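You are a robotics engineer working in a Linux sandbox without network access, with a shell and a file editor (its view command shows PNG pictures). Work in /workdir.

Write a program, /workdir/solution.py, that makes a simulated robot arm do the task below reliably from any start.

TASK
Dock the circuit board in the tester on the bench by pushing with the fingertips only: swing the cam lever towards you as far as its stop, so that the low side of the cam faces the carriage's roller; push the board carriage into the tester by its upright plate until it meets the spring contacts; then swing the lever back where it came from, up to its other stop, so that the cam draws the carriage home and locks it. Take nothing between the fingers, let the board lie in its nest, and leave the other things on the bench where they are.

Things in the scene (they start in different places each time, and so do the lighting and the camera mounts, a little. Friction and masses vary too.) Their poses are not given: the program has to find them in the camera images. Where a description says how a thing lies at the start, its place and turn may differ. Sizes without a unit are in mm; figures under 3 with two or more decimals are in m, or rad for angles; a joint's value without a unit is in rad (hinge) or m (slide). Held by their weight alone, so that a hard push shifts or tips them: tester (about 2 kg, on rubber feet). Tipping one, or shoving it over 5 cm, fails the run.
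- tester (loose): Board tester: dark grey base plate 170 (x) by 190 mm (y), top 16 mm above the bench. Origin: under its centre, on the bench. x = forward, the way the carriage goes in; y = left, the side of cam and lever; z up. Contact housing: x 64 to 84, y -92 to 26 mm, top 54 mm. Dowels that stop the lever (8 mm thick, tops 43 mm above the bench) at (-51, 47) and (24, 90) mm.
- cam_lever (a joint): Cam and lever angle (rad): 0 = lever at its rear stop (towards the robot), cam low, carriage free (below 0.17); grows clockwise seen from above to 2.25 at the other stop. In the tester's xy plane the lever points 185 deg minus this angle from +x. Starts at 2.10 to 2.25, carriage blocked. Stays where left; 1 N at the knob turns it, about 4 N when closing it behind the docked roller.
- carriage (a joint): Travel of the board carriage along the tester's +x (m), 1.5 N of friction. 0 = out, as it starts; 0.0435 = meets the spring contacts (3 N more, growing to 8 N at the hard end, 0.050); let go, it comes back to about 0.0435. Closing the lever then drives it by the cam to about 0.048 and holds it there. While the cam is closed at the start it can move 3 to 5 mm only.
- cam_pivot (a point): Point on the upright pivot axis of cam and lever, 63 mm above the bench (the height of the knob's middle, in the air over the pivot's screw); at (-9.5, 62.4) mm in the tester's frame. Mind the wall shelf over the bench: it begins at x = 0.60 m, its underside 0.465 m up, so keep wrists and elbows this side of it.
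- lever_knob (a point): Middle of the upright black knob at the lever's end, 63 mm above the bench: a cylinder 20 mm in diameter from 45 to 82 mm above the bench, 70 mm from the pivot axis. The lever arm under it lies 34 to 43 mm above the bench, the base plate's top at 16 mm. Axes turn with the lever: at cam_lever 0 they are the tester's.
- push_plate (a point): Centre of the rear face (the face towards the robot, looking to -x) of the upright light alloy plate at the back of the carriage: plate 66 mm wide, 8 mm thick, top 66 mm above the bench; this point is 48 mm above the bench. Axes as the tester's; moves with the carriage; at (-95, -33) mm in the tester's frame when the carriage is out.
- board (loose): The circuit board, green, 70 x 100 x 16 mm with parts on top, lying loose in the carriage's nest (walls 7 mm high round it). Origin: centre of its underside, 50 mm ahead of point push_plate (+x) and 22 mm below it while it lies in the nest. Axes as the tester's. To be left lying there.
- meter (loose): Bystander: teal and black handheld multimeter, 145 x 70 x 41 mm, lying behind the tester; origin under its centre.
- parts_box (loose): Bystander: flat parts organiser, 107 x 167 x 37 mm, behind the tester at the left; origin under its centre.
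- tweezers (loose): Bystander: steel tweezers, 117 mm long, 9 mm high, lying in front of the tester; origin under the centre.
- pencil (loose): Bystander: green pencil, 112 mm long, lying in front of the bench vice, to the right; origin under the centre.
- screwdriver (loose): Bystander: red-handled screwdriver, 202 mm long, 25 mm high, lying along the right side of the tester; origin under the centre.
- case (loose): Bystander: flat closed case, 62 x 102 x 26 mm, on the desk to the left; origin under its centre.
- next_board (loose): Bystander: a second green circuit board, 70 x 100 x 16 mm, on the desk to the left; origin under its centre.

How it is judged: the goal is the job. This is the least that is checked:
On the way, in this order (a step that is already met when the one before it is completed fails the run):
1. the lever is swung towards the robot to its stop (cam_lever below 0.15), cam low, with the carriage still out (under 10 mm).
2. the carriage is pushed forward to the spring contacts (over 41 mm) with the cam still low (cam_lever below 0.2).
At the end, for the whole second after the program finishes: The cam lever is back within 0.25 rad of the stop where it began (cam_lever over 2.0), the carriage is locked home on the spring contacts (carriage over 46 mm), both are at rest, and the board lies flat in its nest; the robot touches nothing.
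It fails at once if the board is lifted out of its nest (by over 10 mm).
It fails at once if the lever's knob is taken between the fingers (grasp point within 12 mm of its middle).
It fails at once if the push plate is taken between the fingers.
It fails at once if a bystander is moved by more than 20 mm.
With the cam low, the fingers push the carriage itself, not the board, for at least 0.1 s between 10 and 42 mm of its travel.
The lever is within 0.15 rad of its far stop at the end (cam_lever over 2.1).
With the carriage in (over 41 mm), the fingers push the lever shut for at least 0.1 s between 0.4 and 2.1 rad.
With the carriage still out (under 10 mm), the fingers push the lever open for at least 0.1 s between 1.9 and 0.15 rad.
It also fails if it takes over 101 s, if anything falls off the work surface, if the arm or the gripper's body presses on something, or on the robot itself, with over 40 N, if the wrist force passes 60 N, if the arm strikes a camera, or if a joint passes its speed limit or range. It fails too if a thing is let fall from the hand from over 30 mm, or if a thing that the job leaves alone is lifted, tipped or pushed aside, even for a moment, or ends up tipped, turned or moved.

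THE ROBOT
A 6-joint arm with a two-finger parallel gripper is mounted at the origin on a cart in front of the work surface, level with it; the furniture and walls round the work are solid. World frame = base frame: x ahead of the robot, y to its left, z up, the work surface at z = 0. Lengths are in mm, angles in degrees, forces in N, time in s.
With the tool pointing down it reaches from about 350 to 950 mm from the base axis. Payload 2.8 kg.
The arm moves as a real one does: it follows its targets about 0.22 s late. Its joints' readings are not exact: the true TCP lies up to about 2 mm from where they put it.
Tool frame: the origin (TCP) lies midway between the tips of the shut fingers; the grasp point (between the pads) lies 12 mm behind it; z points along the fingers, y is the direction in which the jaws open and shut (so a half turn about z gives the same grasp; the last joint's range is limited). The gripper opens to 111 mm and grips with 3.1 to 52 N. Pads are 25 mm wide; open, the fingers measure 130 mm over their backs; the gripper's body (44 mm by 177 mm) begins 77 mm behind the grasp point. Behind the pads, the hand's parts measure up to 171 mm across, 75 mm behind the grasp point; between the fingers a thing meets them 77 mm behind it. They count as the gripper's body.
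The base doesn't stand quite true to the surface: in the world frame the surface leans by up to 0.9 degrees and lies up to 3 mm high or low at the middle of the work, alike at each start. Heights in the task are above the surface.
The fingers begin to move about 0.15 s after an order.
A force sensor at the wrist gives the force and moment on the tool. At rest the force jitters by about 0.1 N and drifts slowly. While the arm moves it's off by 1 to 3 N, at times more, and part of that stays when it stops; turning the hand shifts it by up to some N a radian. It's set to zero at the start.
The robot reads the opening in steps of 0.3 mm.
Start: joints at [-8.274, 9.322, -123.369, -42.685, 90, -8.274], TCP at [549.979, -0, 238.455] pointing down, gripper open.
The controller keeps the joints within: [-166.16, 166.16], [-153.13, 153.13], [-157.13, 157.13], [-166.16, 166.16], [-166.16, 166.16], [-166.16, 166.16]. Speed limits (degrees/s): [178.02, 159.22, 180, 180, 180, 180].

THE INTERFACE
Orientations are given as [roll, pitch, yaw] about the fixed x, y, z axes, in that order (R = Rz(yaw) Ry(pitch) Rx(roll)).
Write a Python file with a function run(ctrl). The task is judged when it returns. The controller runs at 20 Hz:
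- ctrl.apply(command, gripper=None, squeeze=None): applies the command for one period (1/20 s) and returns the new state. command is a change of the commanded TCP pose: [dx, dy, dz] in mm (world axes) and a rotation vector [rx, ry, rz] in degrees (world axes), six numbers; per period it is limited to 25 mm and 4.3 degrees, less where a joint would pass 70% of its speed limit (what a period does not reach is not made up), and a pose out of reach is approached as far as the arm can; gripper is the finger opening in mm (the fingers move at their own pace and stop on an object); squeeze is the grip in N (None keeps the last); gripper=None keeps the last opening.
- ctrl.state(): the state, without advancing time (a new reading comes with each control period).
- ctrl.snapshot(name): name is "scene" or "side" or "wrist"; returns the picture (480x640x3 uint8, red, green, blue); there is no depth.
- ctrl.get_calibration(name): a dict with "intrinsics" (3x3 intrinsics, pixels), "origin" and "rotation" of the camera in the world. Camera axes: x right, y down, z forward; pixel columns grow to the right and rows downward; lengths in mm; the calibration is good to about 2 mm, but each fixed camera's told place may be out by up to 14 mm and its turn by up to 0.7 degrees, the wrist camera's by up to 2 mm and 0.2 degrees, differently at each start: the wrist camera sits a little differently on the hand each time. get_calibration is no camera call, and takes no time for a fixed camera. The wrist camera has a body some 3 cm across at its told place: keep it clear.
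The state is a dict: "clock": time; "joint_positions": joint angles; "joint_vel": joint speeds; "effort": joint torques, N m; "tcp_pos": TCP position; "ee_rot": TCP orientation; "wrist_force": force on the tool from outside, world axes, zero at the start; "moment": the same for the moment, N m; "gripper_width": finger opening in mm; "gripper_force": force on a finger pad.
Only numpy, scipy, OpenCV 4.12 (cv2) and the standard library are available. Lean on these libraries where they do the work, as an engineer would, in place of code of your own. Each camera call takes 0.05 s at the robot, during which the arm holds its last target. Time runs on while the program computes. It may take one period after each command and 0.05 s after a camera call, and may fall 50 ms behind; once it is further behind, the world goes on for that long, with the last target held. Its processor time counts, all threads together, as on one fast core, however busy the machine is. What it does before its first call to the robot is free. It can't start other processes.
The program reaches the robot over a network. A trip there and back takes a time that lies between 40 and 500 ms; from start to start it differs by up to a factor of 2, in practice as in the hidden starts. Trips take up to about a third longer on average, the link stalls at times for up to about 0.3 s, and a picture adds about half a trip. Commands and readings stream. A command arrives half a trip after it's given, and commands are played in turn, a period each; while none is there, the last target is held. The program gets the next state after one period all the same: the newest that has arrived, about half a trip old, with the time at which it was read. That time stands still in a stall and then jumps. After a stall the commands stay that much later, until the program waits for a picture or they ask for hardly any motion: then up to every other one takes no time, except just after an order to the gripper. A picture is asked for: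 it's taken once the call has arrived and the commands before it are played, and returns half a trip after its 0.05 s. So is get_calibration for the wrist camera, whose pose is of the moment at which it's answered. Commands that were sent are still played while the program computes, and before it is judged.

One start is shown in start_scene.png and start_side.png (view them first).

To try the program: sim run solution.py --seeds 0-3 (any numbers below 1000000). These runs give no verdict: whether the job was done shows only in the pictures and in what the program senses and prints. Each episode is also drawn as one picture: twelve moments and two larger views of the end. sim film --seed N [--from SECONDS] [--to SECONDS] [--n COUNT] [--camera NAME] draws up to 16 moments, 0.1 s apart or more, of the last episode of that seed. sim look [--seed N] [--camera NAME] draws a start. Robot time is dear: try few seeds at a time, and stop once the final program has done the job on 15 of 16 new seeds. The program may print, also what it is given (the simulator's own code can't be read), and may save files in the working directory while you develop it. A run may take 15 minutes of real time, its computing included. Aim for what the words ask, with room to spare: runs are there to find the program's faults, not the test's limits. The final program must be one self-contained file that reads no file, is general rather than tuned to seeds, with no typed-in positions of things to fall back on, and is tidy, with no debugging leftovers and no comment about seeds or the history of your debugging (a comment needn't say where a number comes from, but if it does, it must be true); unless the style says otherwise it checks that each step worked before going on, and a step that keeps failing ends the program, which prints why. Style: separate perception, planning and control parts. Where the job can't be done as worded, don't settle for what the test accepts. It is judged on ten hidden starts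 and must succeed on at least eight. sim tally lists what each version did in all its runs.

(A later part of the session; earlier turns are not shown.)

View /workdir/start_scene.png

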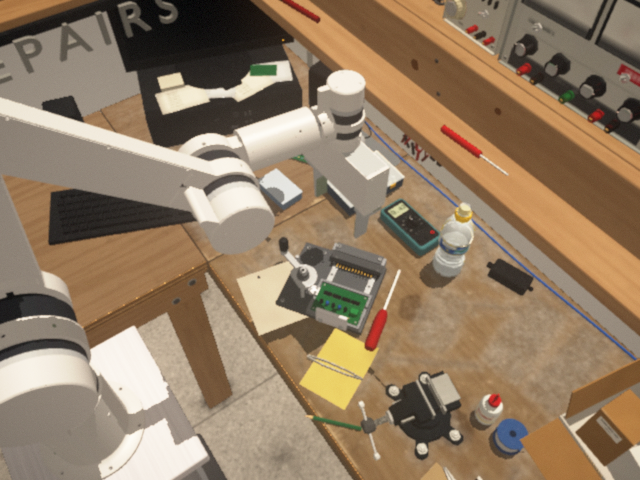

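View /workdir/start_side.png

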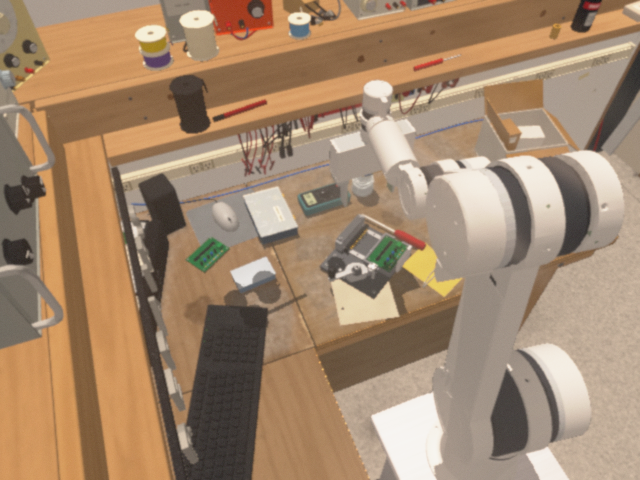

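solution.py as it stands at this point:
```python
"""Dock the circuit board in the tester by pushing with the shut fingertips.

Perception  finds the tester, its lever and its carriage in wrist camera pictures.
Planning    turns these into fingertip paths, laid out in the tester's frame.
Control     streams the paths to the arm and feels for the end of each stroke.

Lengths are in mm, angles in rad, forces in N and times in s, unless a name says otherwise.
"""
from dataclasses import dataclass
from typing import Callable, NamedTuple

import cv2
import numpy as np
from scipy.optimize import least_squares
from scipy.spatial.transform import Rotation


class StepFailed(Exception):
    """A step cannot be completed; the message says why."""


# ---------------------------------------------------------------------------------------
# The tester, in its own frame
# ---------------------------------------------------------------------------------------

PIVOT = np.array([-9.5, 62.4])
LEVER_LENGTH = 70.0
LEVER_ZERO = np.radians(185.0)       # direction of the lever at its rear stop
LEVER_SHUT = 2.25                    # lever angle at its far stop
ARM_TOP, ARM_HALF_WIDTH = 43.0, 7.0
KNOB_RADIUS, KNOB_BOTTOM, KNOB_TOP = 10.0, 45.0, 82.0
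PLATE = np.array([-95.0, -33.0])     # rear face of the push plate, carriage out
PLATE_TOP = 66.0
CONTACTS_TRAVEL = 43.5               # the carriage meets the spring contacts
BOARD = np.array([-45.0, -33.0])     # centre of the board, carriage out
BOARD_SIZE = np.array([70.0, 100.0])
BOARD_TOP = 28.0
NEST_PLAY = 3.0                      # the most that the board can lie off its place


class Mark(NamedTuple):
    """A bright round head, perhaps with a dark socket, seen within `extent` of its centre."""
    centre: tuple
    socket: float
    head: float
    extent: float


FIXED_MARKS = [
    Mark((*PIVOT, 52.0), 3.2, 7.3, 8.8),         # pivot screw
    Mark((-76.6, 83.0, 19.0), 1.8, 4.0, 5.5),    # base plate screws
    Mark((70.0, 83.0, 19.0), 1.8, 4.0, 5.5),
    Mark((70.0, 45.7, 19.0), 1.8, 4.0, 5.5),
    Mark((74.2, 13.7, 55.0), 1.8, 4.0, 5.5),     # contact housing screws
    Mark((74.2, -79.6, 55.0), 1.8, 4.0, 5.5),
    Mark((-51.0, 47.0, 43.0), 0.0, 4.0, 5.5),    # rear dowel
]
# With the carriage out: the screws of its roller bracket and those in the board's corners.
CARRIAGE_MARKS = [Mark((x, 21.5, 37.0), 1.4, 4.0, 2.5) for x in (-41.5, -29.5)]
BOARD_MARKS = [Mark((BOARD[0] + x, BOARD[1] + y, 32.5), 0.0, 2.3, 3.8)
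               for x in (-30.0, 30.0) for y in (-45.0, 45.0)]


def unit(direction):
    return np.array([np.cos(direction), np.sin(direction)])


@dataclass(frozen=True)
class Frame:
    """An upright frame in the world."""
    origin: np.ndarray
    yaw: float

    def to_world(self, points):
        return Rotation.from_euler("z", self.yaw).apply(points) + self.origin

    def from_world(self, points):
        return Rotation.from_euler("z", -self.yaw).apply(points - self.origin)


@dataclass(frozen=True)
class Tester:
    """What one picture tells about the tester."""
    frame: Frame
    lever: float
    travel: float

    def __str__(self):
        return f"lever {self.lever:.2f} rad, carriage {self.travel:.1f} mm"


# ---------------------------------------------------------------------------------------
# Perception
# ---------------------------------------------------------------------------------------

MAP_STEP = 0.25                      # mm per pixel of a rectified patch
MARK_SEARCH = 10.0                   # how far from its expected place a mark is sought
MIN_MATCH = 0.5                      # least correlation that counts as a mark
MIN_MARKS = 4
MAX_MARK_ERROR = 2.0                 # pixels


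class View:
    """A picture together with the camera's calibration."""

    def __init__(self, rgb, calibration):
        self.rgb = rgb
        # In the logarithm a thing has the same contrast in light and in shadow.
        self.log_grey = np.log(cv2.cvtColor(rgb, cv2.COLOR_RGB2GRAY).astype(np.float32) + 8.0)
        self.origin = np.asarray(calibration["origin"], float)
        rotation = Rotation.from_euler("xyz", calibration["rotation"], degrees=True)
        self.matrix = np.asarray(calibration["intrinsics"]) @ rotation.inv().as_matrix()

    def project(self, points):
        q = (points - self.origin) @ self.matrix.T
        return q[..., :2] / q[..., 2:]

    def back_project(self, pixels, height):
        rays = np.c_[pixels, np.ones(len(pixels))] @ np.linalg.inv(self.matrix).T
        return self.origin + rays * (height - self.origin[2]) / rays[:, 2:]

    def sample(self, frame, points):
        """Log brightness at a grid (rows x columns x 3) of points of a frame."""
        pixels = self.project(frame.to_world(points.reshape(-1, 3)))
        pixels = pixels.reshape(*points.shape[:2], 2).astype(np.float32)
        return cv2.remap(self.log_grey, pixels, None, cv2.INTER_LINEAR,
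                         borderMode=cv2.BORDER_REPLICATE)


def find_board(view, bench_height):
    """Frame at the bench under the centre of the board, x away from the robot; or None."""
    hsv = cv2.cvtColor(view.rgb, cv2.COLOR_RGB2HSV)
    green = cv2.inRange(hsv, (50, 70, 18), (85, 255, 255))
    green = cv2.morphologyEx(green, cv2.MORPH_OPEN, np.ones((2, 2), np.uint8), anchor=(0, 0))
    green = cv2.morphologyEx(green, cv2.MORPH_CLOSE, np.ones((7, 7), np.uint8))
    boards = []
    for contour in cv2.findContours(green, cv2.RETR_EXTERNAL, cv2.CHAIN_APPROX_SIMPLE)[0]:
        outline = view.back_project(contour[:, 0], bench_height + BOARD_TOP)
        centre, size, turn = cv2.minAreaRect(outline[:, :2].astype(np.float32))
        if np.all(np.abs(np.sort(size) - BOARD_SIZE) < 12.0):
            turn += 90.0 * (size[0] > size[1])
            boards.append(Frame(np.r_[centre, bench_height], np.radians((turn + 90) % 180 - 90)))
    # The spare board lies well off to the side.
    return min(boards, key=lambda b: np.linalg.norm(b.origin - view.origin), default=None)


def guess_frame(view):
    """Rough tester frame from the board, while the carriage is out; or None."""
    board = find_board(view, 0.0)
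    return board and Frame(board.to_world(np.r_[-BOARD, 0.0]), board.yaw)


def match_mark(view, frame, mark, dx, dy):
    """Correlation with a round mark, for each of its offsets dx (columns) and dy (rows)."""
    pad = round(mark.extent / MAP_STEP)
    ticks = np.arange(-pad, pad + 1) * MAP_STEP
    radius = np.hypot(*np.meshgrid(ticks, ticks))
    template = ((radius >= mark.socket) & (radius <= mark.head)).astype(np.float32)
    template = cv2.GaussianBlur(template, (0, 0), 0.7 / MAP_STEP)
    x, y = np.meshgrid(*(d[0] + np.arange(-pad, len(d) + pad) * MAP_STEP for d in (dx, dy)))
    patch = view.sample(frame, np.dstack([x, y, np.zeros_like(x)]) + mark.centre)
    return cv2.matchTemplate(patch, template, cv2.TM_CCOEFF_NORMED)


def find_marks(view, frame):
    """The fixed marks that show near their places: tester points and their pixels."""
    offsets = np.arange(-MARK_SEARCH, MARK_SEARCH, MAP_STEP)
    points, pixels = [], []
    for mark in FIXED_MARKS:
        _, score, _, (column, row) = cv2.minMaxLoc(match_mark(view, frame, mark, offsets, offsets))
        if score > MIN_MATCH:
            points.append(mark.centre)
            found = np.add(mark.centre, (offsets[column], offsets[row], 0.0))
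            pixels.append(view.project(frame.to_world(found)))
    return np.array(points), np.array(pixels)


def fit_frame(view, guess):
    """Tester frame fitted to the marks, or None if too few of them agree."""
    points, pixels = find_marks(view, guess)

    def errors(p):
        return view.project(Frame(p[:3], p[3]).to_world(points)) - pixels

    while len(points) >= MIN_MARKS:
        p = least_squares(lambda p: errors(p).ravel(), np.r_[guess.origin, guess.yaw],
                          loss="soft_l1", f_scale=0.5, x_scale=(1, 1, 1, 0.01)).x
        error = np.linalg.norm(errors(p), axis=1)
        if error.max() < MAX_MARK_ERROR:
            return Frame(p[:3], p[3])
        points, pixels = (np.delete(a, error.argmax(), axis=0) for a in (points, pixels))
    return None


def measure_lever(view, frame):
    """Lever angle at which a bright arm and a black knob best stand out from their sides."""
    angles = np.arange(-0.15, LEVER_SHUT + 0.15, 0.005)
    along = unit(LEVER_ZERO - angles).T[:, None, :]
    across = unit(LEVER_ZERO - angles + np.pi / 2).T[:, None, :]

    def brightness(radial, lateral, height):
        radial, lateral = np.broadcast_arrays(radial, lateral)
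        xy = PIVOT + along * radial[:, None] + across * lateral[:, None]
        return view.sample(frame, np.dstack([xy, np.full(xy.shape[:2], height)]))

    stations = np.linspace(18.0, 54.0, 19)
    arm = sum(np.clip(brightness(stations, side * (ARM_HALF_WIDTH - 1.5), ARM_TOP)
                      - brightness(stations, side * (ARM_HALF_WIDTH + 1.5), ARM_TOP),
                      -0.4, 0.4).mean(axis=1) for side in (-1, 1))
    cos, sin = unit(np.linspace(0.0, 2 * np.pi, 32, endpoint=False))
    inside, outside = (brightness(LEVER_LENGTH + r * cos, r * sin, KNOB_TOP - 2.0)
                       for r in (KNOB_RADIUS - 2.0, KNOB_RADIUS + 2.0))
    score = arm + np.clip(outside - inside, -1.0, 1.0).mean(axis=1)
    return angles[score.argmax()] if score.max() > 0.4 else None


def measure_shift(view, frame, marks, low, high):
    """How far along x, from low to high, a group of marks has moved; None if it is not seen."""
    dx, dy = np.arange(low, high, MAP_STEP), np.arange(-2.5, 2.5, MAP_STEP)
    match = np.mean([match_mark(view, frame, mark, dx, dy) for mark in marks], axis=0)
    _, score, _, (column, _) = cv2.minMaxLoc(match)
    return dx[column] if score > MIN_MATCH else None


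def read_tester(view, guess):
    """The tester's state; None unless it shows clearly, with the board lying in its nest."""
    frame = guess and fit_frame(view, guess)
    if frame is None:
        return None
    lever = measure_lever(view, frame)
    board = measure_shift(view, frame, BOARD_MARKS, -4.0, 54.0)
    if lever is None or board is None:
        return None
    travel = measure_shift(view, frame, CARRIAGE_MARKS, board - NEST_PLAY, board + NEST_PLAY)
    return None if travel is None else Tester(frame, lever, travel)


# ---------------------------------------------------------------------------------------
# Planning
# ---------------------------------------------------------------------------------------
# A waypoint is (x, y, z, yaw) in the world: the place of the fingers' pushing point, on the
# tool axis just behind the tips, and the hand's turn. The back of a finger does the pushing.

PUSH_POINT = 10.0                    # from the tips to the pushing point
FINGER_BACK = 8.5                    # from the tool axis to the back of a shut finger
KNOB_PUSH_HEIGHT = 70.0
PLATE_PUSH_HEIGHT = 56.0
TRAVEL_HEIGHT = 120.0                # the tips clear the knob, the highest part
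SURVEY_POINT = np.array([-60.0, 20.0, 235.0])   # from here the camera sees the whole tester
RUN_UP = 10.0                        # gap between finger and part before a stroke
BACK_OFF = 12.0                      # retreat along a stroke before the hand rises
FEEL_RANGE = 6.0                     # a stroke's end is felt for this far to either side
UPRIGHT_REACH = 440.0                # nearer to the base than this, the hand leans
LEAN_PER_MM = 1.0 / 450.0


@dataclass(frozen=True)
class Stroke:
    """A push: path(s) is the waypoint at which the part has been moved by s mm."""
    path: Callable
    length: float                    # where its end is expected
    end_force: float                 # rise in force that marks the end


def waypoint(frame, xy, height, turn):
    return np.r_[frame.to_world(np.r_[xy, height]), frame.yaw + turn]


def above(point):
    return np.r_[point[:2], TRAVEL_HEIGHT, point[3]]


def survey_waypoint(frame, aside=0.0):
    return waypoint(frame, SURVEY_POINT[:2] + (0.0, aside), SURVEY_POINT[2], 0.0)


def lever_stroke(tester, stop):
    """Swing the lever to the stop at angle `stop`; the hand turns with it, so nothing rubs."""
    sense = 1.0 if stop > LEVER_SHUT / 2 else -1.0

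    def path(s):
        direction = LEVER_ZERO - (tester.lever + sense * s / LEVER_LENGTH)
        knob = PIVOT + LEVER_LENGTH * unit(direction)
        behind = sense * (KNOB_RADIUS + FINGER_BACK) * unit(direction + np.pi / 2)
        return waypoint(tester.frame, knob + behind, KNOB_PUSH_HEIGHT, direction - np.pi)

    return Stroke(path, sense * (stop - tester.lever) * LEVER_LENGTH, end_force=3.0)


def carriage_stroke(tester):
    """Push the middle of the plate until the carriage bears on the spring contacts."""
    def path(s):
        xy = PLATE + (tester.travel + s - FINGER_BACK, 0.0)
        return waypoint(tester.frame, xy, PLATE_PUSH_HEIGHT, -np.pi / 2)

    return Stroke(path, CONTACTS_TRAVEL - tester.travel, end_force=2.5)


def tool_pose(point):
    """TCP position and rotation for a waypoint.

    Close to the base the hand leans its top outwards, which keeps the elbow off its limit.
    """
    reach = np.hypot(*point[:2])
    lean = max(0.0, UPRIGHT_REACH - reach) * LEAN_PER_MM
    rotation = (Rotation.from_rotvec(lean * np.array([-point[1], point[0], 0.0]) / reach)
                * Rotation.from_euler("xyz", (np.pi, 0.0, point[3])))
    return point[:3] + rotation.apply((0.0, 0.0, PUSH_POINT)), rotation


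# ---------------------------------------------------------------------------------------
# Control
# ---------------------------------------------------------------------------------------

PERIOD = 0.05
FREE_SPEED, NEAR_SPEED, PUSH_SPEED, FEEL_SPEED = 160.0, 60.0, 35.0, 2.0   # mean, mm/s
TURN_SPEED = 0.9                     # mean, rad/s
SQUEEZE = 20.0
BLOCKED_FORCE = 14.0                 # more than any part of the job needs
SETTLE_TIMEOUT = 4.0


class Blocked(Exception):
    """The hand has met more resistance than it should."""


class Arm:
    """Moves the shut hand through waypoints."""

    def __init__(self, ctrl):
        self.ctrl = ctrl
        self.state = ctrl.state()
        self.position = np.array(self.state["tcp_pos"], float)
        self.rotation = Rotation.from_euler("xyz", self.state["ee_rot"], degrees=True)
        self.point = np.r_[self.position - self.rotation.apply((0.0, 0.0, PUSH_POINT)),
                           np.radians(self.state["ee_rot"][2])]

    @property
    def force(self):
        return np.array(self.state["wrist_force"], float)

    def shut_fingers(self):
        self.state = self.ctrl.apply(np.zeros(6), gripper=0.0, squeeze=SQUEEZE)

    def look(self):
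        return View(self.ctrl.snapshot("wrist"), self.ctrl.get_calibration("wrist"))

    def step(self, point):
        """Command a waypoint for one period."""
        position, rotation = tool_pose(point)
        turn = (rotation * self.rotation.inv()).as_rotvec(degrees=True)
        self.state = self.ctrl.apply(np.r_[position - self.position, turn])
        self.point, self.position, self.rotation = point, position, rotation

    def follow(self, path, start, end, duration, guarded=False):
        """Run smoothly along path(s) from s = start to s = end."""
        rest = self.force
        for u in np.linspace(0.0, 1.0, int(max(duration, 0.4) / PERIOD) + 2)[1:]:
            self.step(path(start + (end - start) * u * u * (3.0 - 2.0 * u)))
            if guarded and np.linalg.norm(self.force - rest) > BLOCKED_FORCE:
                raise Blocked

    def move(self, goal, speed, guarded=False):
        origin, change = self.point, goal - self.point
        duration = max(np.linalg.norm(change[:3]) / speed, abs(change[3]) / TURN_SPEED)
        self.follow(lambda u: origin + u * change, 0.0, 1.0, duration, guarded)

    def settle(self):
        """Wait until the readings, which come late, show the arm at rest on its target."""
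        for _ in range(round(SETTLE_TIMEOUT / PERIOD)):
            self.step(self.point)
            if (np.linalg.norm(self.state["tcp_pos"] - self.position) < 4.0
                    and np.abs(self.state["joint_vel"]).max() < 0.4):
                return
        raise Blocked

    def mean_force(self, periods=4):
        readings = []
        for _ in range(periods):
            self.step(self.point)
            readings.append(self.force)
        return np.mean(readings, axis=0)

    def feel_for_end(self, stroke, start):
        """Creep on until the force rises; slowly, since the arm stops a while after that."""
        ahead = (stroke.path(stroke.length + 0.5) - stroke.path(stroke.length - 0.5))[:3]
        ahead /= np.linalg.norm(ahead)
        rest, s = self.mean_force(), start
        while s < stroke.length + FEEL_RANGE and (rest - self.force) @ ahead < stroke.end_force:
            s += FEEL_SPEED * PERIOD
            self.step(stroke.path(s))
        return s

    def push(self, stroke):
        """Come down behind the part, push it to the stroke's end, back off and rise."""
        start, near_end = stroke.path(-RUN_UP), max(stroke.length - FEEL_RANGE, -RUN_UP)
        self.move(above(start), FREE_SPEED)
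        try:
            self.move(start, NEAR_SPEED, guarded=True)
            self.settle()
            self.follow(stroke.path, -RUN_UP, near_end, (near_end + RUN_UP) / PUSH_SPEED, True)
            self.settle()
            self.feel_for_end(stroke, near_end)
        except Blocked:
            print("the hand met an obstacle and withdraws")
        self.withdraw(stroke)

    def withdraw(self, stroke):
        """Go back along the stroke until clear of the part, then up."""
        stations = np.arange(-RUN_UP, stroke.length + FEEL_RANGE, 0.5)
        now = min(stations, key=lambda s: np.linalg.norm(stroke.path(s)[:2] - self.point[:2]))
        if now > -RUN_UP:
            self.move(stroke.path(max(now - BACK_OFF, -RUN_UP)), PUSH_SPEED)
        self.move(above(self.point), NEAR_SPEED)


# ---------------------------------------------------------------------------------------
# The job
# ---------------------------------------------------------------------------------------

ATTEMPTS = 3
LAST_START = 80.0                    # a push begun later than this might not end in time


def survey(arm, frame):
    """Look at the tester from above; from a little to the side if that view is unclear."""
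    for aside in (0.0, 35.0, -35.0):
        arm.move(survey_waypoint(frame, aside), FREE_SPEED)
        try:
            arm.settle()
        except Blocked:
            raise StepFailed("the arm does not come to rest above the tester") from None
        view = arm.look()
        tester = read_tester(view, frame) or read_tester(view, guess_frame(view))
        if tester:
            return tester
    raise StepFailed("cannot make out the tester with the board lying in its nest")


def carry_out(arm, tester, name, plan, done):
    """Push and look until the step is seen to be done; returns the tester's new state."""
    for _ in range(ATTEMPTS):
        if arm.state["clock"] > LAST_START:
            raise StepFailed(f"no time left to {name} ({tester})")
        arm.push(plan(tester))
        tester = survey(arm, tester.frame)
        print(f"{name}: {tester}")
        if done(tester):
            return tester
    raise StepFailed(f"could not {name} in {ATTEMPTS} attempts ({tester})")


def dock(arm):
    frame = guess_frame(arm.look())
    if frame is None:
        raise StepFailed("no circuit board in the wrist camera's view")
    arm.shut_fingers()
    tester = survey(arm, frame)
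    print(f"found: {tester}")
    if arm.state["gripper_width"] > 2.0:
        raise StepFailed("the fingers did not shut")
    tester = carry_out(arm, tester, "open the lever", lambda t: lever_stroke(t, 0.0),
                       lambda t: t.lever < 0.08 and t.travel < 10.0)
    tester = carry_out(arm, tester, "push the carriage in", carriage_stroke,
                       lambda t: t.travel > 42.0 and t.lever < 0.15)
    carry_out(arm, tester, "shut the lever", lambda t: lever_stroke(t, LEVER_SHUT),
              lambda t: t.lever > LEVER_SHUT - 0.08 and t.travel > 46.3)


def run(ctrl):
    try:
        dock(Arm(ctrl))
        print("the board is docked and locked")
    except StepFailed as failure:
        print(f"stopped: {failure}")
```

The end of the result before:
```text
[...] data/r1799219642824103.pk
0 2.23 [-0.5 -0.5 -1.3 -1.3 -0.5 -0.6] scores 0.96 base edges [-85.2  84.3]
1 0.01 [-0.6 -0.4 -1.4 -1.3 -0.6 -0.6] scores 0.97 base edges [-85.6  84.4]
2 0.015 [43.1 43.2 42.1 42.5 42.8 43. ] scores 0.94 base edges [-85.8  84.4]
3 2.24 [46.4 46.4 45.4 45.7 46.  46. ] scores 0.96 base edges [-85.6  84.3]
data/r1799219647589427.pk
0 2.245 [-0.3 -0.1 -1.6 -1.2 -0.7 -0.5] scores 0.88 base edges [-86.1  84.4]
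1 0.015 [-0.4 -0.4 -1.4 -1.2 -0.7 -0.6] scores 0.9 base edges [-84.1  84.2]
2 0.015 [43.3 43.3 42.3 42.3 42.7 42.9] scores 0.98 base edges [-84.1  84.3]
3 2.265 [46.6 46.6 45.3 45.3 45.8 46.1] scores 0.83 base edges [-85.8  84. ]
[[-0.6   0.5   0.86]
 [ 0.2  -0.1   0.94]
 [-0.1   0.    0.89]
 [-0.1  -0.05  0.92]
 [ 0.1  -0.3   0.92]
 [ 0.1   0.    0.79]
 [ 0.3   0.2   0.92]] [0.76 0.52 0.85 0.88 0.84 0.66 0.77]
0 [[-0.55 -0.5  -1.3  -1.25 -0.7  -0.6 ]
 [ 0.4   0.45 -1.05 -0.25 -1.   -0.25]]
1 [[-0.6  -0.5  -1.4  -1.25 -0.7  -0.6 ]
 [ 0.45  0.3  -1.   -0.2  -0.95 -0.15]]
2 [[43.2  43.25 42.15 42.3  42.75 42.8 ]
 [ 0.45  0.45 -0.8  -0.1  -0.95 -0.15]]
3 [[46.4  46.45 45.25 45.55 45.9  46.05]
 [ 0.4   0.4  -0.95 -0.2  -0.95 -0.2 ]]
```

```bash
cd /workdir; python3 - <<'E'
s=open('solution.py').read()
def rep(a,b):
    global s
    assert a in s,a
    s=s.replace(a,b)
rep('(-76.6, 83.0,','(-75.9, 82.5,');rep('(70.0, 83.0,','(70.5, 82.5,');rep('(70.0, 45.7,','(70.5, 45.2,')
rep('(74.2, 13.7,','(74.9, 13.0,');rep('(74.2, -79.6,','(74.9, -80.0,');rep('y, 32.5)','y, 34.5)')
rep('KNOB_RADIUS, KNOB_BOTTOM, KNOB_TOP = 10.0, 45.0, 82.0','KNOB_RADIUS, KNOB_TOP = 10.0, 82.0');rep('PLATE_TOP = 66.0\n','')
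rep('FINGER_BACK = 8.5','FINGER_BACK = 9.5');rep('FEEL_RANGE = 6.0','FEEL_RANGE = 7.0');rep('35.0, 2.0 ','35.0, 1.5 ')
rep('''    length: float                    # where its end is expected
    end_force: float                 # rise in force that marks the end
''','''    length: float                    # where its end is expected

    def station(self, position):
        """The s at which the path comes nearest to a position, seen from above."""
        return min(np.arange(-RUN_UP, self.length + FEEL_RANGE, 1.0),
                   key=lambda s: np.linalg.norm(self.path(s)[:2] - position[:2]))
''')
rep(', end_force=3.0)',')');rep(', end_force=2.5)',')');rep('stroke.end_force','END_FORCE')
rep('BLOCKED_FORCE = 14.0','END_FORCE = 2.5                      # rise in force at a stop or at the spring contacts\nBLOCKED_FORCE = 14.0')
a=s.index('        stations = np.arange(-RUN_UP, stroke');b=s.index('        self.move(above(self.point), NEAR')
s=s[:a]+'''        commanded = stroke.station(self.point)
        clear = max(stroke.station(self.state["tcp_pos"]) - BACK_OFF, -RUN_UP)
        if commanded > clear:
            self.follow(stroke.path, commanded, clear, (commanded - clear) / PUSH_SPEED)
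'''+s[b:]
rep('''        return s

    def push''','''
    def push''')
rep('LAST_START = 80.0','LAST_START = 78.0');rep('t.travel > 46.3','t.travel > 46.2')
open('solution.py','w').write(s)
E
python3 - <<'E'
import pickle,glob,time,sys
sys.path.insert(0,'/workdir')
from solution import *
for f in sorted(glob.glob('/workdir/data/r*')):
    L=pickle.load(open(f,'rb')); V=[View(*v) for v in L['views']]; g=guess_frame(V[0]); o=[]
    for v in V[1:]:
        t=read_tester(v,g); g=t.frame; o.append('%.3f/%.2f'%(t.lever,t.travel))
    print(o)
st=lever_stroke(t,0.);t0=time.time();st.station(np.array([400,100.,0]));print(time.time()-t0)
E
```

```text
['2.205/0.00', '0.010/-0.25', '-0.005/44.00', '2.250/47.00']
['2.230/0.25', '0.010/0.25', '0.005/44.00', '2.240/47.00']
['2.170/0.00', '0.005/0.00', '0.005/43.75', '2.245/46.75', '2.245/47.00']
['2.245/-0.25', '0.010/-0.25', '0.010/43.50', '2.255/47.00', '2.250/46.75', '2.255/46.75']
['2.240/0.00', '0.010/0.00', '0.005/43.75', '2.255/47.00']
['2.220/0.25', '0.010/0.00', '0.005/43.75', '2.270/47.00']
0.014795780181884766
```

```bash
cd /workdir; sim run solution.py --seeds 100-103
```

```text
seed 100: ran (60.46 s)
  peaks (forces smoothed over 0.04 s; joint_speed as a share of its limit): {'wrist_N': 6.18, 'joint_speed': 0.47}
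  printed:
    found: lever 2.22 rad, carriage 0.0 mm
    open the lever: lever 0.01 rad, carriage -0.2 mm
    push the carriage in: lever 0.01 rad, carriage 43.8 mm
    shut the lever: lever 2.25 rad, carriage 47.0 mm
    the board is docked and locked
seed 101: ran (60.98 s)
  peaks (forces smoothed over 0.04 s; joint_speed as a share of its limit): {'wrist_N': 8.57, 'joint_speed': 0.48}
  printed:
    found: lever 2.10 rad, carriage 0.5 mm
    open the lever: lever 0.00 rad, carriage 0.2 mm
    push the carriage in: lever 0.01 rad, carriage 43.8 mm
    shut the lever: lever 2.26 rad, carriage 47.0 mm
    the board is docked and locked
seed 102: ran (55.58 s)
  peaks (forces smoothed over 0.04 s; joint_speed as a share of its limit): {'wrist_N': 9.23, 'joint_speed': 0.48}
  printed:
    found: lever 2.20 rad, carriage -0.2 mm
    open the lever: lever 0.01 rad, carriage -0.2 mm
    push the carriage in: lever 0.02 rad, carriage 43.8 mm
    shut the lever: lever 2.24 rad, carriage 46.8 mm
    the board is docked and locked
seed 103: ran (58.72 s)
  peaks (forces smoothed over 0.04 s; joint_speed as a share of its limit): {'wrist_N': 9.08, 'joint_speed': 0.47}
  printed:
    found: lever 2.21 rad, carriage 0.0 mm
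    open the lever: lever 0.01 rad, carriage 0.0 mm
    push the carriage in: lever 0.01 rad, carriage 43.8 mm
    shut the lever: lever 2.25 rad, carriage 47.0 mm
    the board is docked and locked
seed 100 drawn, picture: /workdir/pics/film_13_100.png
seed 101 drawn, picture: /workdir/pics/film_13_101.png
seed 102 drawn, picture: /workdir/pics/film_13_102.png
seed 103 drawn, picture: /workdir/pics/film_13_103.png
4 run
```

```bash
cd /workdir; sim film --seed 101 --from 7 --to 54 --n 16 --camera wrist; sim run solution.py --seeds 104-109 | grep -v drawn
```

```text
picture: /workdir/pics/part_0_101.png
seed 104: ran (59.6 s)
  peaks (forces smoothed over 0.04 s; joint_speed as a share of its limit): {'wrist_N': 8.77, 'joint_speed': 0.48}
  printed:
    found: lever 2.21 rad, carriage 0.0 mm
    open the lever: lever 0.01 rad, carriage 0.0 mm
    push the carriage in: lever 0.01 rad, carriage 43.8 mm
    shut the lever: lever 2.24 rad, carriage 47.0 mm
    the board is docked and locked
seed 105: ran (55.29 s)
  peaks (forces smoothed over 0.04 s; joint_speed as a share of its limit): {'wrist_N': 7.94, 'joint_speed': 0.48}
  printed:
    found: lever 2.20 rad, carriage 0.0 mm
    open the lever: lever 0.01 rad, carriage -0.2 mm
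    push the carriage in: lever 0.01 rad, carriage 43.8 mm
    shut the lever: lever 2.25 rad, carriage 47.0 mm
    the board is docked and locked
seed 106: ran (58.41 s)
  peaks (forces smoothed over 0.04 s; joint_speed as a share of its limit): {'wrist_N': 8.6, 'joint_speed': 0.48}
  printed:
    found: lever 2.15 rad, carriage 0.2 mm
    open the lever: lever 0.02 rad, carriage 0.0 mm
    push the carriage in: lever 0.02 rad, carriage 44.0 mm
    shut the lever: lever 2.24 rad, carriage 47.0 mm
    the board is docked and locked
seed 107: ran (57.03 s)
  peaks (forces smoothed over 0.04 s; joint_speed as a share of its limit): {'wrist_N': 9.12, 'joint_speed': 0.48}
  printed:
    found: lever 2.20 rad, carriage 0.0 mm
    open the lever: lever 0.01 rad, carriage 0.0 mm
    push the carriage in: lever 0.01 rad, carriage 43.8 mm
    shut the lever: lever 2.26 rad, carriage 47.0 mm
    the board is docked and locked
seed 108: ran (59.33 s)
  peaks (forces smoothed over 0.04 s; joint_speed as a share of its limit): {'wrist_N': 6.99, 'joint_speed': 0.47}
  printed:
    found: lever 2.17 rad, carriage 0.0 mm
    open the lever: lever 0.01 rad, carriage 0.0 mm
    push the carriage in: lever 0.01 rad, carriage 43.8 mm
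    shut the lever: lever 2.25 rad, carriage 47.0 mm
    the board is docked and locked
seed 109: ran (55.86 s)
  peaks (forces smoothed over 0.04 s; joint_speed as a share of its limit): {'wrist_N': 6.88, 'joint_speed': 0.47}
  printed:
    found: lever 2.19 rad, carriage -0.2 mm
    open the lever: lever 0.01 rad, carriage 0.0 mm
    push the carriage in: lever 0.01 rad, carriage 43.8 mm
    shut the lever: lever 2.24 rad, carriage 47.0 mm
    the board is docked and locked
6 run
```

View /workdir/pics/part_0_101.png

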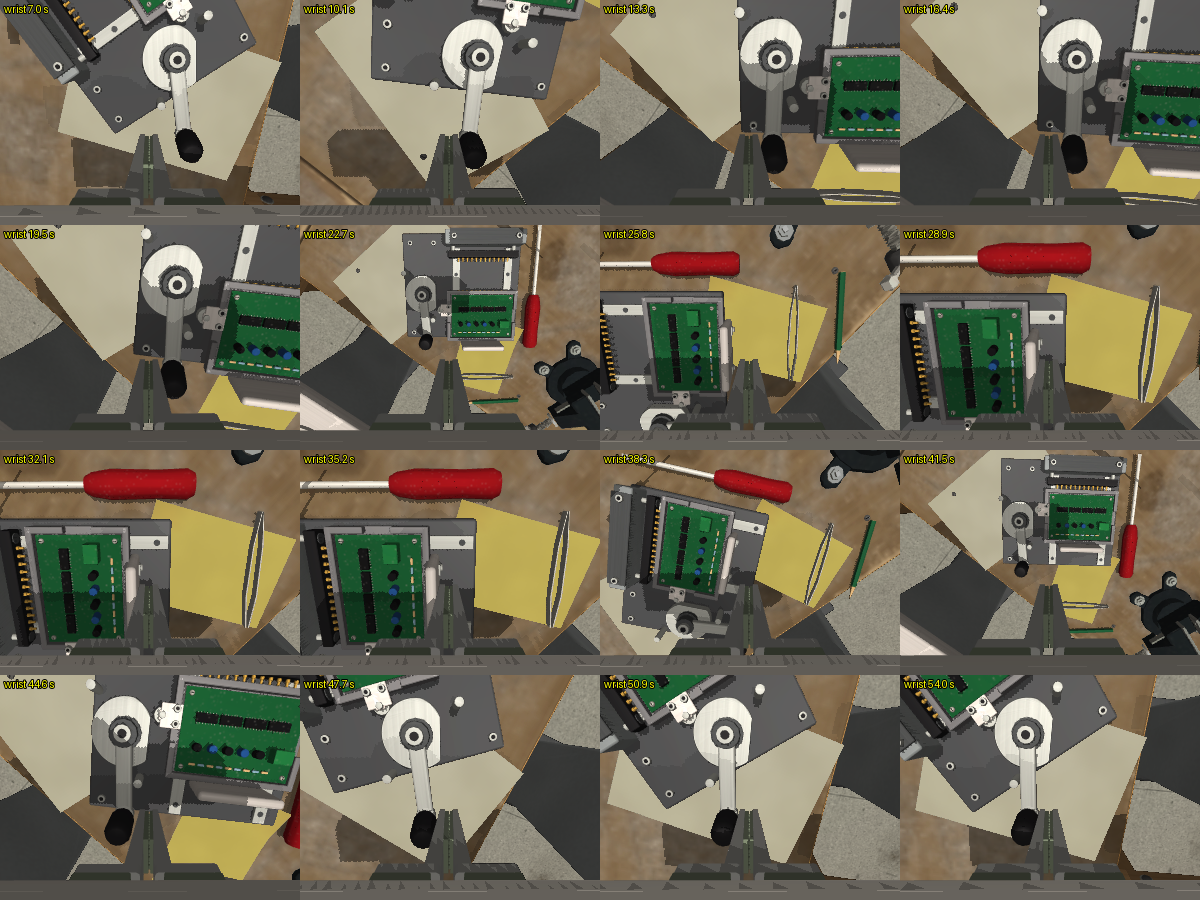

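```bash
cd /workdir; sim run solution.py --seeds 110-115 | grep -v drawn; sim tally; python3 -c "
import cv2,numpy as np,glob
im=[cv2.resize(cv2.imread(glob.glob(f'pics/film_*_{i}.png')[0])[675:,:600],(480,360),interpolation=cv2.INTER_AREA) for i in range(100,116)]
cv2.imwrite('m.png',np.vstack([np.hstack(im[i*4:i*4+4]) for i in range(4)]))"; sed -n '215,$p' solution.py
```

View /workdir/m.png

```text
seed 110: ran (61.2 s)
  peaks (forces smoothed over 0.04 s; joint_speed as a share of its limit): {'wrist_N': 6.61, 'joint_speed': 0.47}
  printed:
    found: lever 2.12 rad, carriage -0.2 mm
    open the lever: lever 0.01 rad, carriage -0.2 mm
    push the carriage in: lever 0.01 rad, carriage 43.8 mm
    shut the lever: lever 2.26 rad, carriage 46.8 mm
    the board is docked and locked
seed 111: ran (58.49 s)
  peaks (forces smoothed over 0.04 s; joint_speed as a share of its limit): {'wrist_N': 7.02, 'joint_speed': 0.47}
  printed:
    found: lever 2.18 rad, carriage 0.2 mm
    open the lever: lever 0.01 rad, carriage 0.0 mm
    push the carriage in: lever 0.01 rad, carriage 44.0 mm
    shut the lever: lever 2.24 rad, carriage 47.0 mm
    the board is docked and locked
seed 112: ran (56.98 s)
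  peaks (forces smoothed over 0.04 s; joint_speed as a share of its limit): {'wrist_N': 9.05, 'joint_speed': 0.48}
  printed:
    found: lever 2.22 rad, carriage 0.0 mm
    open the lever: lever 0.01 rad, carriage 0.0 mm
    push the carriage in: lever 0.01 rad, carriage 43.8 mm
    shut the lever: lever 2.25 rad, carriage 47.0 mm
    the board is docked and locked
seed 113: ran (55.27 s)
  peaks (forces smoothed over 0.04 s; joint_speed as a share of its limit): {'wrist_N': 7.8, 'joint_speed': 0.48}
  printed:
    found: lever 2.14 rad, carriage 0.0 mm
    open the lever: lever 0.02 rad, carriage 0.0 mm
    push the carriage in: lever 0.01 rad, carriage 43.8 mm
    shut the lever: lever 2.25 rad, carriage 47.0 mm
    the board is docked and locked
seed 114: ran (61.66 s)
  peaks (forces smoothed over 0.04 s; joint_speed as a share of its limit): {'wrist_N': 6.27, 'joint_speed': 0.47}
  printed:
    found: lever 2.24 rad, carriage 0.0 mm
    open the lever: lever 0.01 rad, carriage 0.0 mm
    push the carriage in: lever 0.01 rad, carriage 43.8 mm
    shut the lever: lever 2.25 rad, carriage 47.0 mm
    the board is docked and locked
seed 115: ran (56.6 s)
  peaks (forces smoothed over 0.04 s; joint_speed as a share of its limit): {'wrist_N': 11.77, 'joint_speed': 0.48}
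  printed:
    found: lever 2.22 rad, carriage 0.0 mm
    open the lever: lever -0.00 rad, carriage 0.0 mm
    push the carriage in: lever 0.01 rad, carriage 43.8 mm
    shut the lever: lever 2.26 rad, carriage 47.0 mm
    the board is docked and locked
6 run
version 1, probe.py: 1 runs, on seeds 0; peak wrist force 0 N, highest fall 0 mm, largest shift of a thing to be left alone 0 mm
version 2, probe.py: 2 runs, on seeds 0-1; peak wrist force 1 N, highest fall 0 mm, largest shift of a thing to be left alone 0 mm
version 3, dev.py: 6 runs, on seeds 3-5,9-11; peak wrist force 11 N, highest fall 0 mm, largest shift of a thing to be left alone 0 mm
version 4, solution.py as it stands: 16 runs, on seeds 100-115; peak wrist force 12 N, highest fall 0 mm, largest shift of a thing to be left alone 0 mm

def measure_shift(view, frame, marks, low, high):
    """How far along x, from low to high, a group of marks has moved; None if it is not seen."""
    dx, dy = np.arange(low, high, MAP_STEP), np.arange(-2.5, 2.5, MAP_STEP)
    match = np.mean([match_mark(view, frame, mark, dx, dy) for mark in marks], axis=0)
    _, score, _, (column, _) = cv2.minMaxLoc(match)
    return dx[column] if score > MIN_MATCH else None


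def read_tester(view, guess):
    """The tester's state; None unless it shows clearly, with the board lying in its nest."""
    frame = guess and fit_frame(view, guess)
    if frame is None:
        return None
    lever = measure_lever(view, frame)
    board = measure_shift(view, frame, BOARD_MARKS, -4.0, 54.0)
    if lever is None or board is None:
        return None
    travel = measure_shift(view, frame, CARRIAGE_MARKS, board - NEST_PLAY, board + NEST_PLAY)
    return None if travel is None else Tester(frame, lever, travel)


# ---------------------------------------------------------------------------------------
# Planning
# ---------------------------------------------------------------------------------------
# A waypoint is (x, y, z, yaw) in the world: the place of the fingers' pushing point, on the
# tool axis just behind the tips, and the hand's turn. The back of a finger does the pushing.

PUSH_POINT = 10.0                    # from the tips to the pushing point
FINGER_BACK = 9.5                    # from the tool axis to the back of a shut finger
KNOB_PUSH_HEIGHT = 70.0
PLATE_PUSH_HEIGHT = 56.0
TRAVEL_HEIGHT = 120.0                # the tips clear the knob, the highest part
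SURVEY_POINT = np.array([-60.0, 20.0, 235.0])   # from here the camera sees the whole tester
RUN_UP = 10.0                        # gap between finger and part before a stroke
BACK_OFF = 12.0                      # retreat along a stroke before the hand rises
FEEL_RANGE = 7.0                     # a stroke's end is felt for this far to either side
UPRIGHT_REACH = 440.0                # nearer to the base than this, the hand leans
LEAN_PER_MM = 1.0 / 450.0


@dataclass(frozen=True)
class Stroke:
    """A push: path(s) is the waypoint at which the part has been moved by s mm."""
    path: Callable
    length: float                    # where its end is expected

    def station(self, position):
        """The s at which the path comes nearest to a position, seen from above."""
        return min(np.arange(-RUN_UP, self.length + FEEL_RANGE, 1.0),
                   key=lambda s: np.linalg.norm(self.path(s)[:2] - position[:2]))


def waypoint(frame, xy, height, turn):
    return np.r_[frame.to_world(np.r_[xy, height]), frame.yaw + turn]


def above(point):
    return np.r_[point[:2], TRAVEL_HEIGHT, point[3]]


def survey_waypoint(frame, aside=0.0):
    return waypoint(frame, SURVEY_POINT[:2] + (0.0, aside), SURVEY_POINT[2], 0.0)


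def lever_stroke(tester, stop):
    """Swing the lever to the stop at angle `stop`; the hand turns with it, so nothing rubs."""
    sense = 1.0 if stop > LEVER_SHUT / 2 else -1.0

    def path(s):
        direction = LEVER_ZERO - (tester.lever + sense * s / LEVER_LENGTH)
        knob = PIVOT + LEVER_LENGTH * unit(direction)
        behind = sense * (KNOB_RADIUS + FINGER_BACK) * unit(direction + np.pi / 2)
        return waypoint(tester.frame, knob + behind, KNOB_PUSH_HEIGHT, direction - np.pi)

    return Stroke(path, sense * (stop - tester.lever) * LEVER_LENGTH)


def carriage_stroke(tester):
    """Push the middle of the plate until the carriage bears on the spring contacts."""
    def path(s):
        xy = PLATE + (tester.travel + s - FINGER_BACK, 0.0)
        return waypoint(tester.frame, xy, PLATE_PUSH_HEIGHT, -np.pi / 2)

    return Stroke(path, CONTACTS_TRAVEL - tester.travel)


def tool_pose(point):
    """TCP position and rotation for a waypoint.

    Close to the base the hand leans its top outwards, which keeps the elbow off its limit.
    """
    reach = np.hypot(*point[:2])
    lean = max(0.0, UPRIGHT_REACH - reach) * LEAN_PER_MM
    rotation = (Rotation.from_rotvec(lean * np.array([-point[1], point[0], 0.0]) / reach)
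                * Rotation.from_euler("xyz", (np.pi, 0.0, point[3])))
    return point[:3] + rotation.apply((0.0, 0.0, PUSH_POINT)), rotation


# ---------------------------------------------------------------------------------------
# Control
# ---------------------------------------------------------------------------------------

PERIOD = 0.05
FREE_SPEED, NEAR_SPEED, PUSH_SPEED, FEEL_SPEED = 160.0, 60.0, 35.0, 1.5   # mean, mm/s
TURN_SPEED = 0.9                     # mean, rad/s
SQUEEZE = 20.0
END_FORCE = 2.5                      # rise in force at a stop or at the spring contacts
BLOCKED_FORCE = 14.0                 # more than any part of the job needs
SETTLE_TIMEOUT = 4.0


class Blocked(Exception):
    """The hand has met more resistance than it should."""


class Arm:
    """Moves the shut hand through waypoints."""

    def __init__(self, ctrl):
        self.ctrl = ctrl
        self.state = ctrl.state()
        self.position = np.array(self.state["tcp_pos"], float)
        self.rotation = Rotation.from_euler("xyz", self.state["ee_rot"], degrees=True)
        self.point = np.r_[self.position - self.rotation.apply((0.0, 0.0, PUSH_POINT)),
                           np.radians(self.state["ee_rot"][2])]

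    @property
    def force(self):
        return np.array(self.state["wrist_force"], float)

    def shut_fingers(self):
        self.state = self.ctrl.apply(np.zeros(6), gripper=0.0, squeeze=SQUEEZE)

    def look(self):
        return View(self.ctrl.snapshot("wrist"), self.ctrl.get_calibration("wrist"))

    def step(self, point):
        """Command a waypoint for one period."""
        position, rotation = tool_pose(point)
        turn = (rotation * self.rotation.inv()).as_rotvec(degrees=True)
        self.state = self.ctrl.apply(np.r_[position - self.position, turn])
        self.point, self.position, self.rotation = point, position, rotation

    def follow(self, path, start, end, duration, guarded=False):
        """Run smoothly along path(s) from s = start to s = end."""
        rest = self.force
        for u in np.linspace(0.0, 1.0, int(max(duration, 0.4) / PERIOD) + 2)[1:]:
            self.step(path(start + (end - start) * u * u * (3.0 - 2.0 * u)))
            if guarded and np.linalg.norm(self.force - rest) > BLOCKED_FORCE:
                raise Blocked

    def move(self, goal, speed, guarded=False):
        origin, change = self.point, goal - self.point
        duration = max(np.linalg.norm(change[:3]) / speed, abs(change[3]) / TURN_SPEED)
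        self.follow(lambda u: origin + u * change, 0.0, 1.0, duration, guarded)

    def settle(self):
        """Wait until the readings, which come late, show the arm at rest on its target."""
        for _ in range(round(SETTLE_TIMEOUT / PERIOD)):
            self.step(self.point)
            if (np.linalg.norm(self.state["tcp_pos"] - self.position) < 4.0
                    and np.abs(self.state["joint_vel"]).max() < 0.4):
                return
        raise Blocked

    def mean_force(self, periods=4):
        readings = []
        for _ in range(periods):
            self.step(self.point)
            readings.append(self.force)
        return np.mean(readings, axis=0)

    def feel_for_end(self, stroke, start):
        """Creep on until the force rises; slowly, since the arm stops a while after that."""
        ahead = (stroke.path(stroke.length + 0.5) - stroke.path(stroke.length - 0.5))[:3]
        ahead /= np.linalg.norm(ahead)
        rest, s = self.mean_force(), start
        while s < stroke.length + FEEL_RANGE and (rest - self.force) @ ahead < END_FORCE:
            s += FEEL_SPEED * PERIOD
            self.step(stroke.path(s))

    def push(self, stroke):
        """Come down behind the part, push it to the stroke's end, back off and rise."""
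        start, near_end = stroke.path(-RUN_UP), max(stroke.length - FEEL_RANGE, -RUN_UP)
        self.move(above(start), FREE_SPEED)
        try:
            self.move(start, NEAR_SPEED, guarded=True)
            self.settle()
            self.follow(stroke.path, -RUN_UP, near_end, (near_end + RUN_UP) / PUSH_SPEED, True)
            self.settle()
            self.feel_for_end(stroke, near_end)
        except Blocked:
            print("the hand met an obstacle and withdraws")
        self.withdraw(stroke)

    def withdraw(self, stroke):
        """Go back along the stroke until clear of the part, then up."""
        commanded = stroke.station(self.point)
        clear = max(stroke.station(self.state["tcp_pos"]) - BACK_OFF, -RUN_UP)
        if commanded > clear:
            self.follow(stroke.path, commanded, clear, (commanded - clear) / PUSH_SPEED)
        self.move(above(self.point), NEAR_SPEED)


# ---------------------------------------------------------------------------------------
# The job
# ---------------------------------------------------------------------------------------

ATTEMPTS = 3
LAST_START = 78.0                    # a push begun later than this might not end in time


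def survey(arm, frame):
    """Look at the tester from above; from a little to the side if that view is unclear."""
    for aside in (0.0, 35.0, -35.0):
        arm.move(survey_waypoint(frame, aside), FREE_SPEED)
        try:
            arm.settle()
        except Blocked:
            raise StepFailed("the arm does not come to rest above the tester") from None
        view = arm.look()
        tester = read_tester(view, frame) or read_tester(view, guess_frame(view))
        if tester:
            return tester
    raise StepFailed("cannot make out the tester with the board lying in its nest")


def carry_out(arm, tester, name, plan, done):
    """Push and look until the step is seen to be done; returns the tester's new state."""
    for _ in range(ATTEMPTS):
        if arm.state["clock"] > LAST_START:
            raise StepFailed(f"no time left to {name} ({tester})")
        arm.push(plan(tester))
        tester = survey(arm, tester.frame)
        print(f"{name}: {tester}")
        if done(tester):
            return tester
    raise StepFailed(f"could not {name} in {ATTEMPTS} attempts ({tester})")


def dock(arm):
    frame = guess_frame(arm.look())
    if frame is None:
        raise StepFailed("no circuit board in the wrist camera's view")
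    arm.shut_fingers()
    tester = survey(arm, frame)
    print(f"found: {tester}")
    if arm.state["gripper_width"] > 2.0:
        raise StepFailed("the fingers did not shut")
    tester = carry_out(arm, tester, "open the lever", lambda t: lever_stroke(t, 0.0),
                       lambda t: t.lever < 0.08 and t.travel < 10.0)
    tester = carry_out(arm, tester, "push the carriage in", carriage_stroke,
                       lambda t: t.travel > 42.0 and t.lever < 0.15)
    carry_out(arm, tester, "shut the lever", lambda t: lever_stroke(t, LEVER_SHUT),
              lambda t: t.lever > LEVER_SHUT - 0.08 and t.travel > 46.2)


def run(ctrl):
    try:
        dock(Arm(ctrl))
        print("the board is docked and locked")
    except StepFailed as failure:
        print(f"stopped: {failure}")
```

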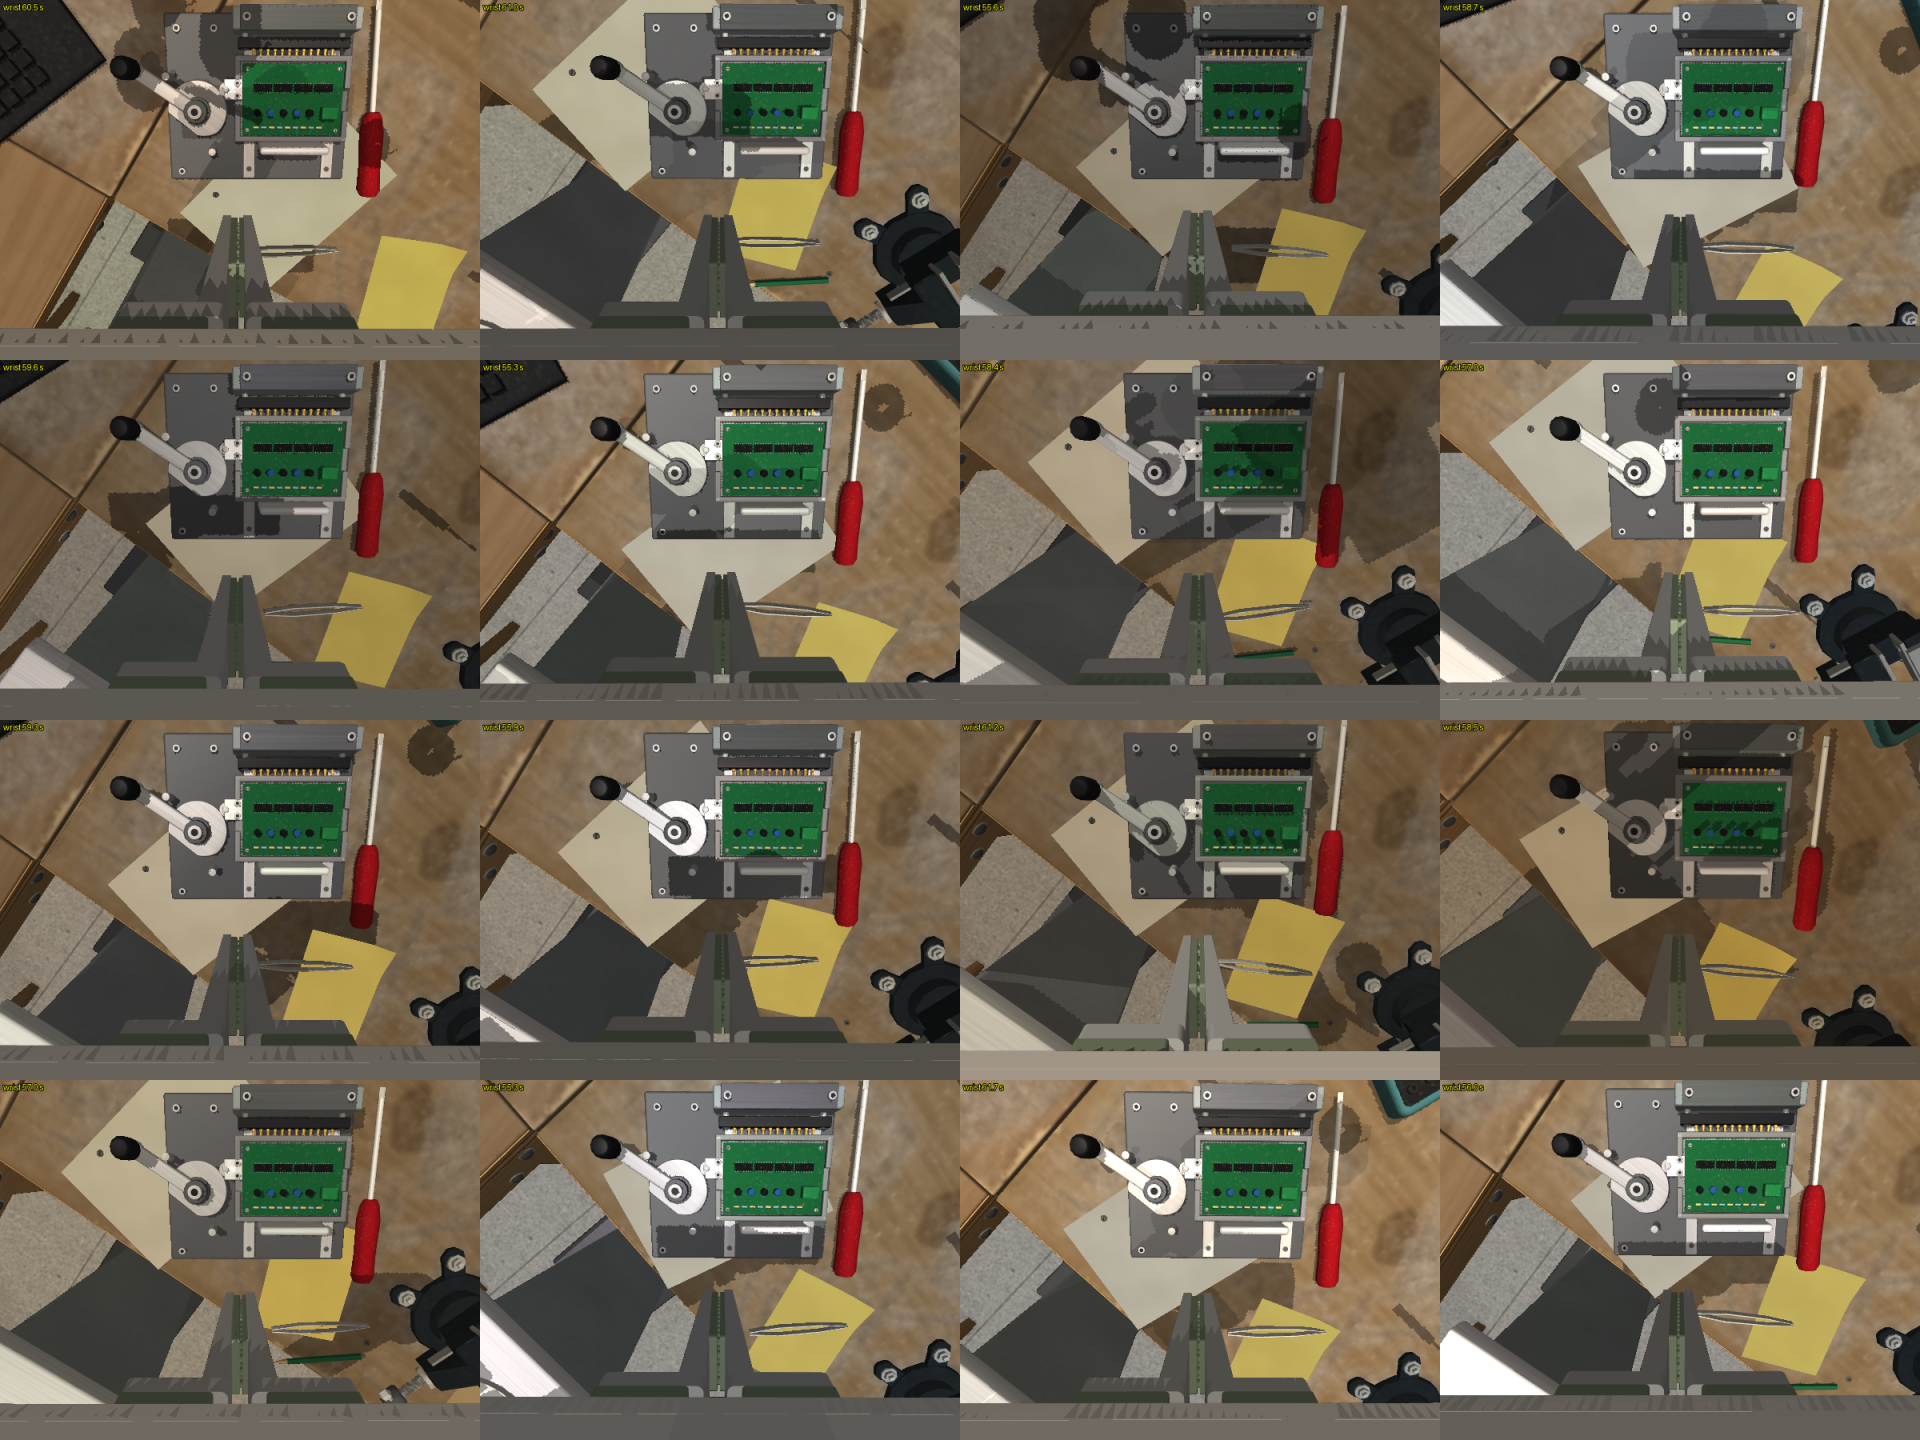

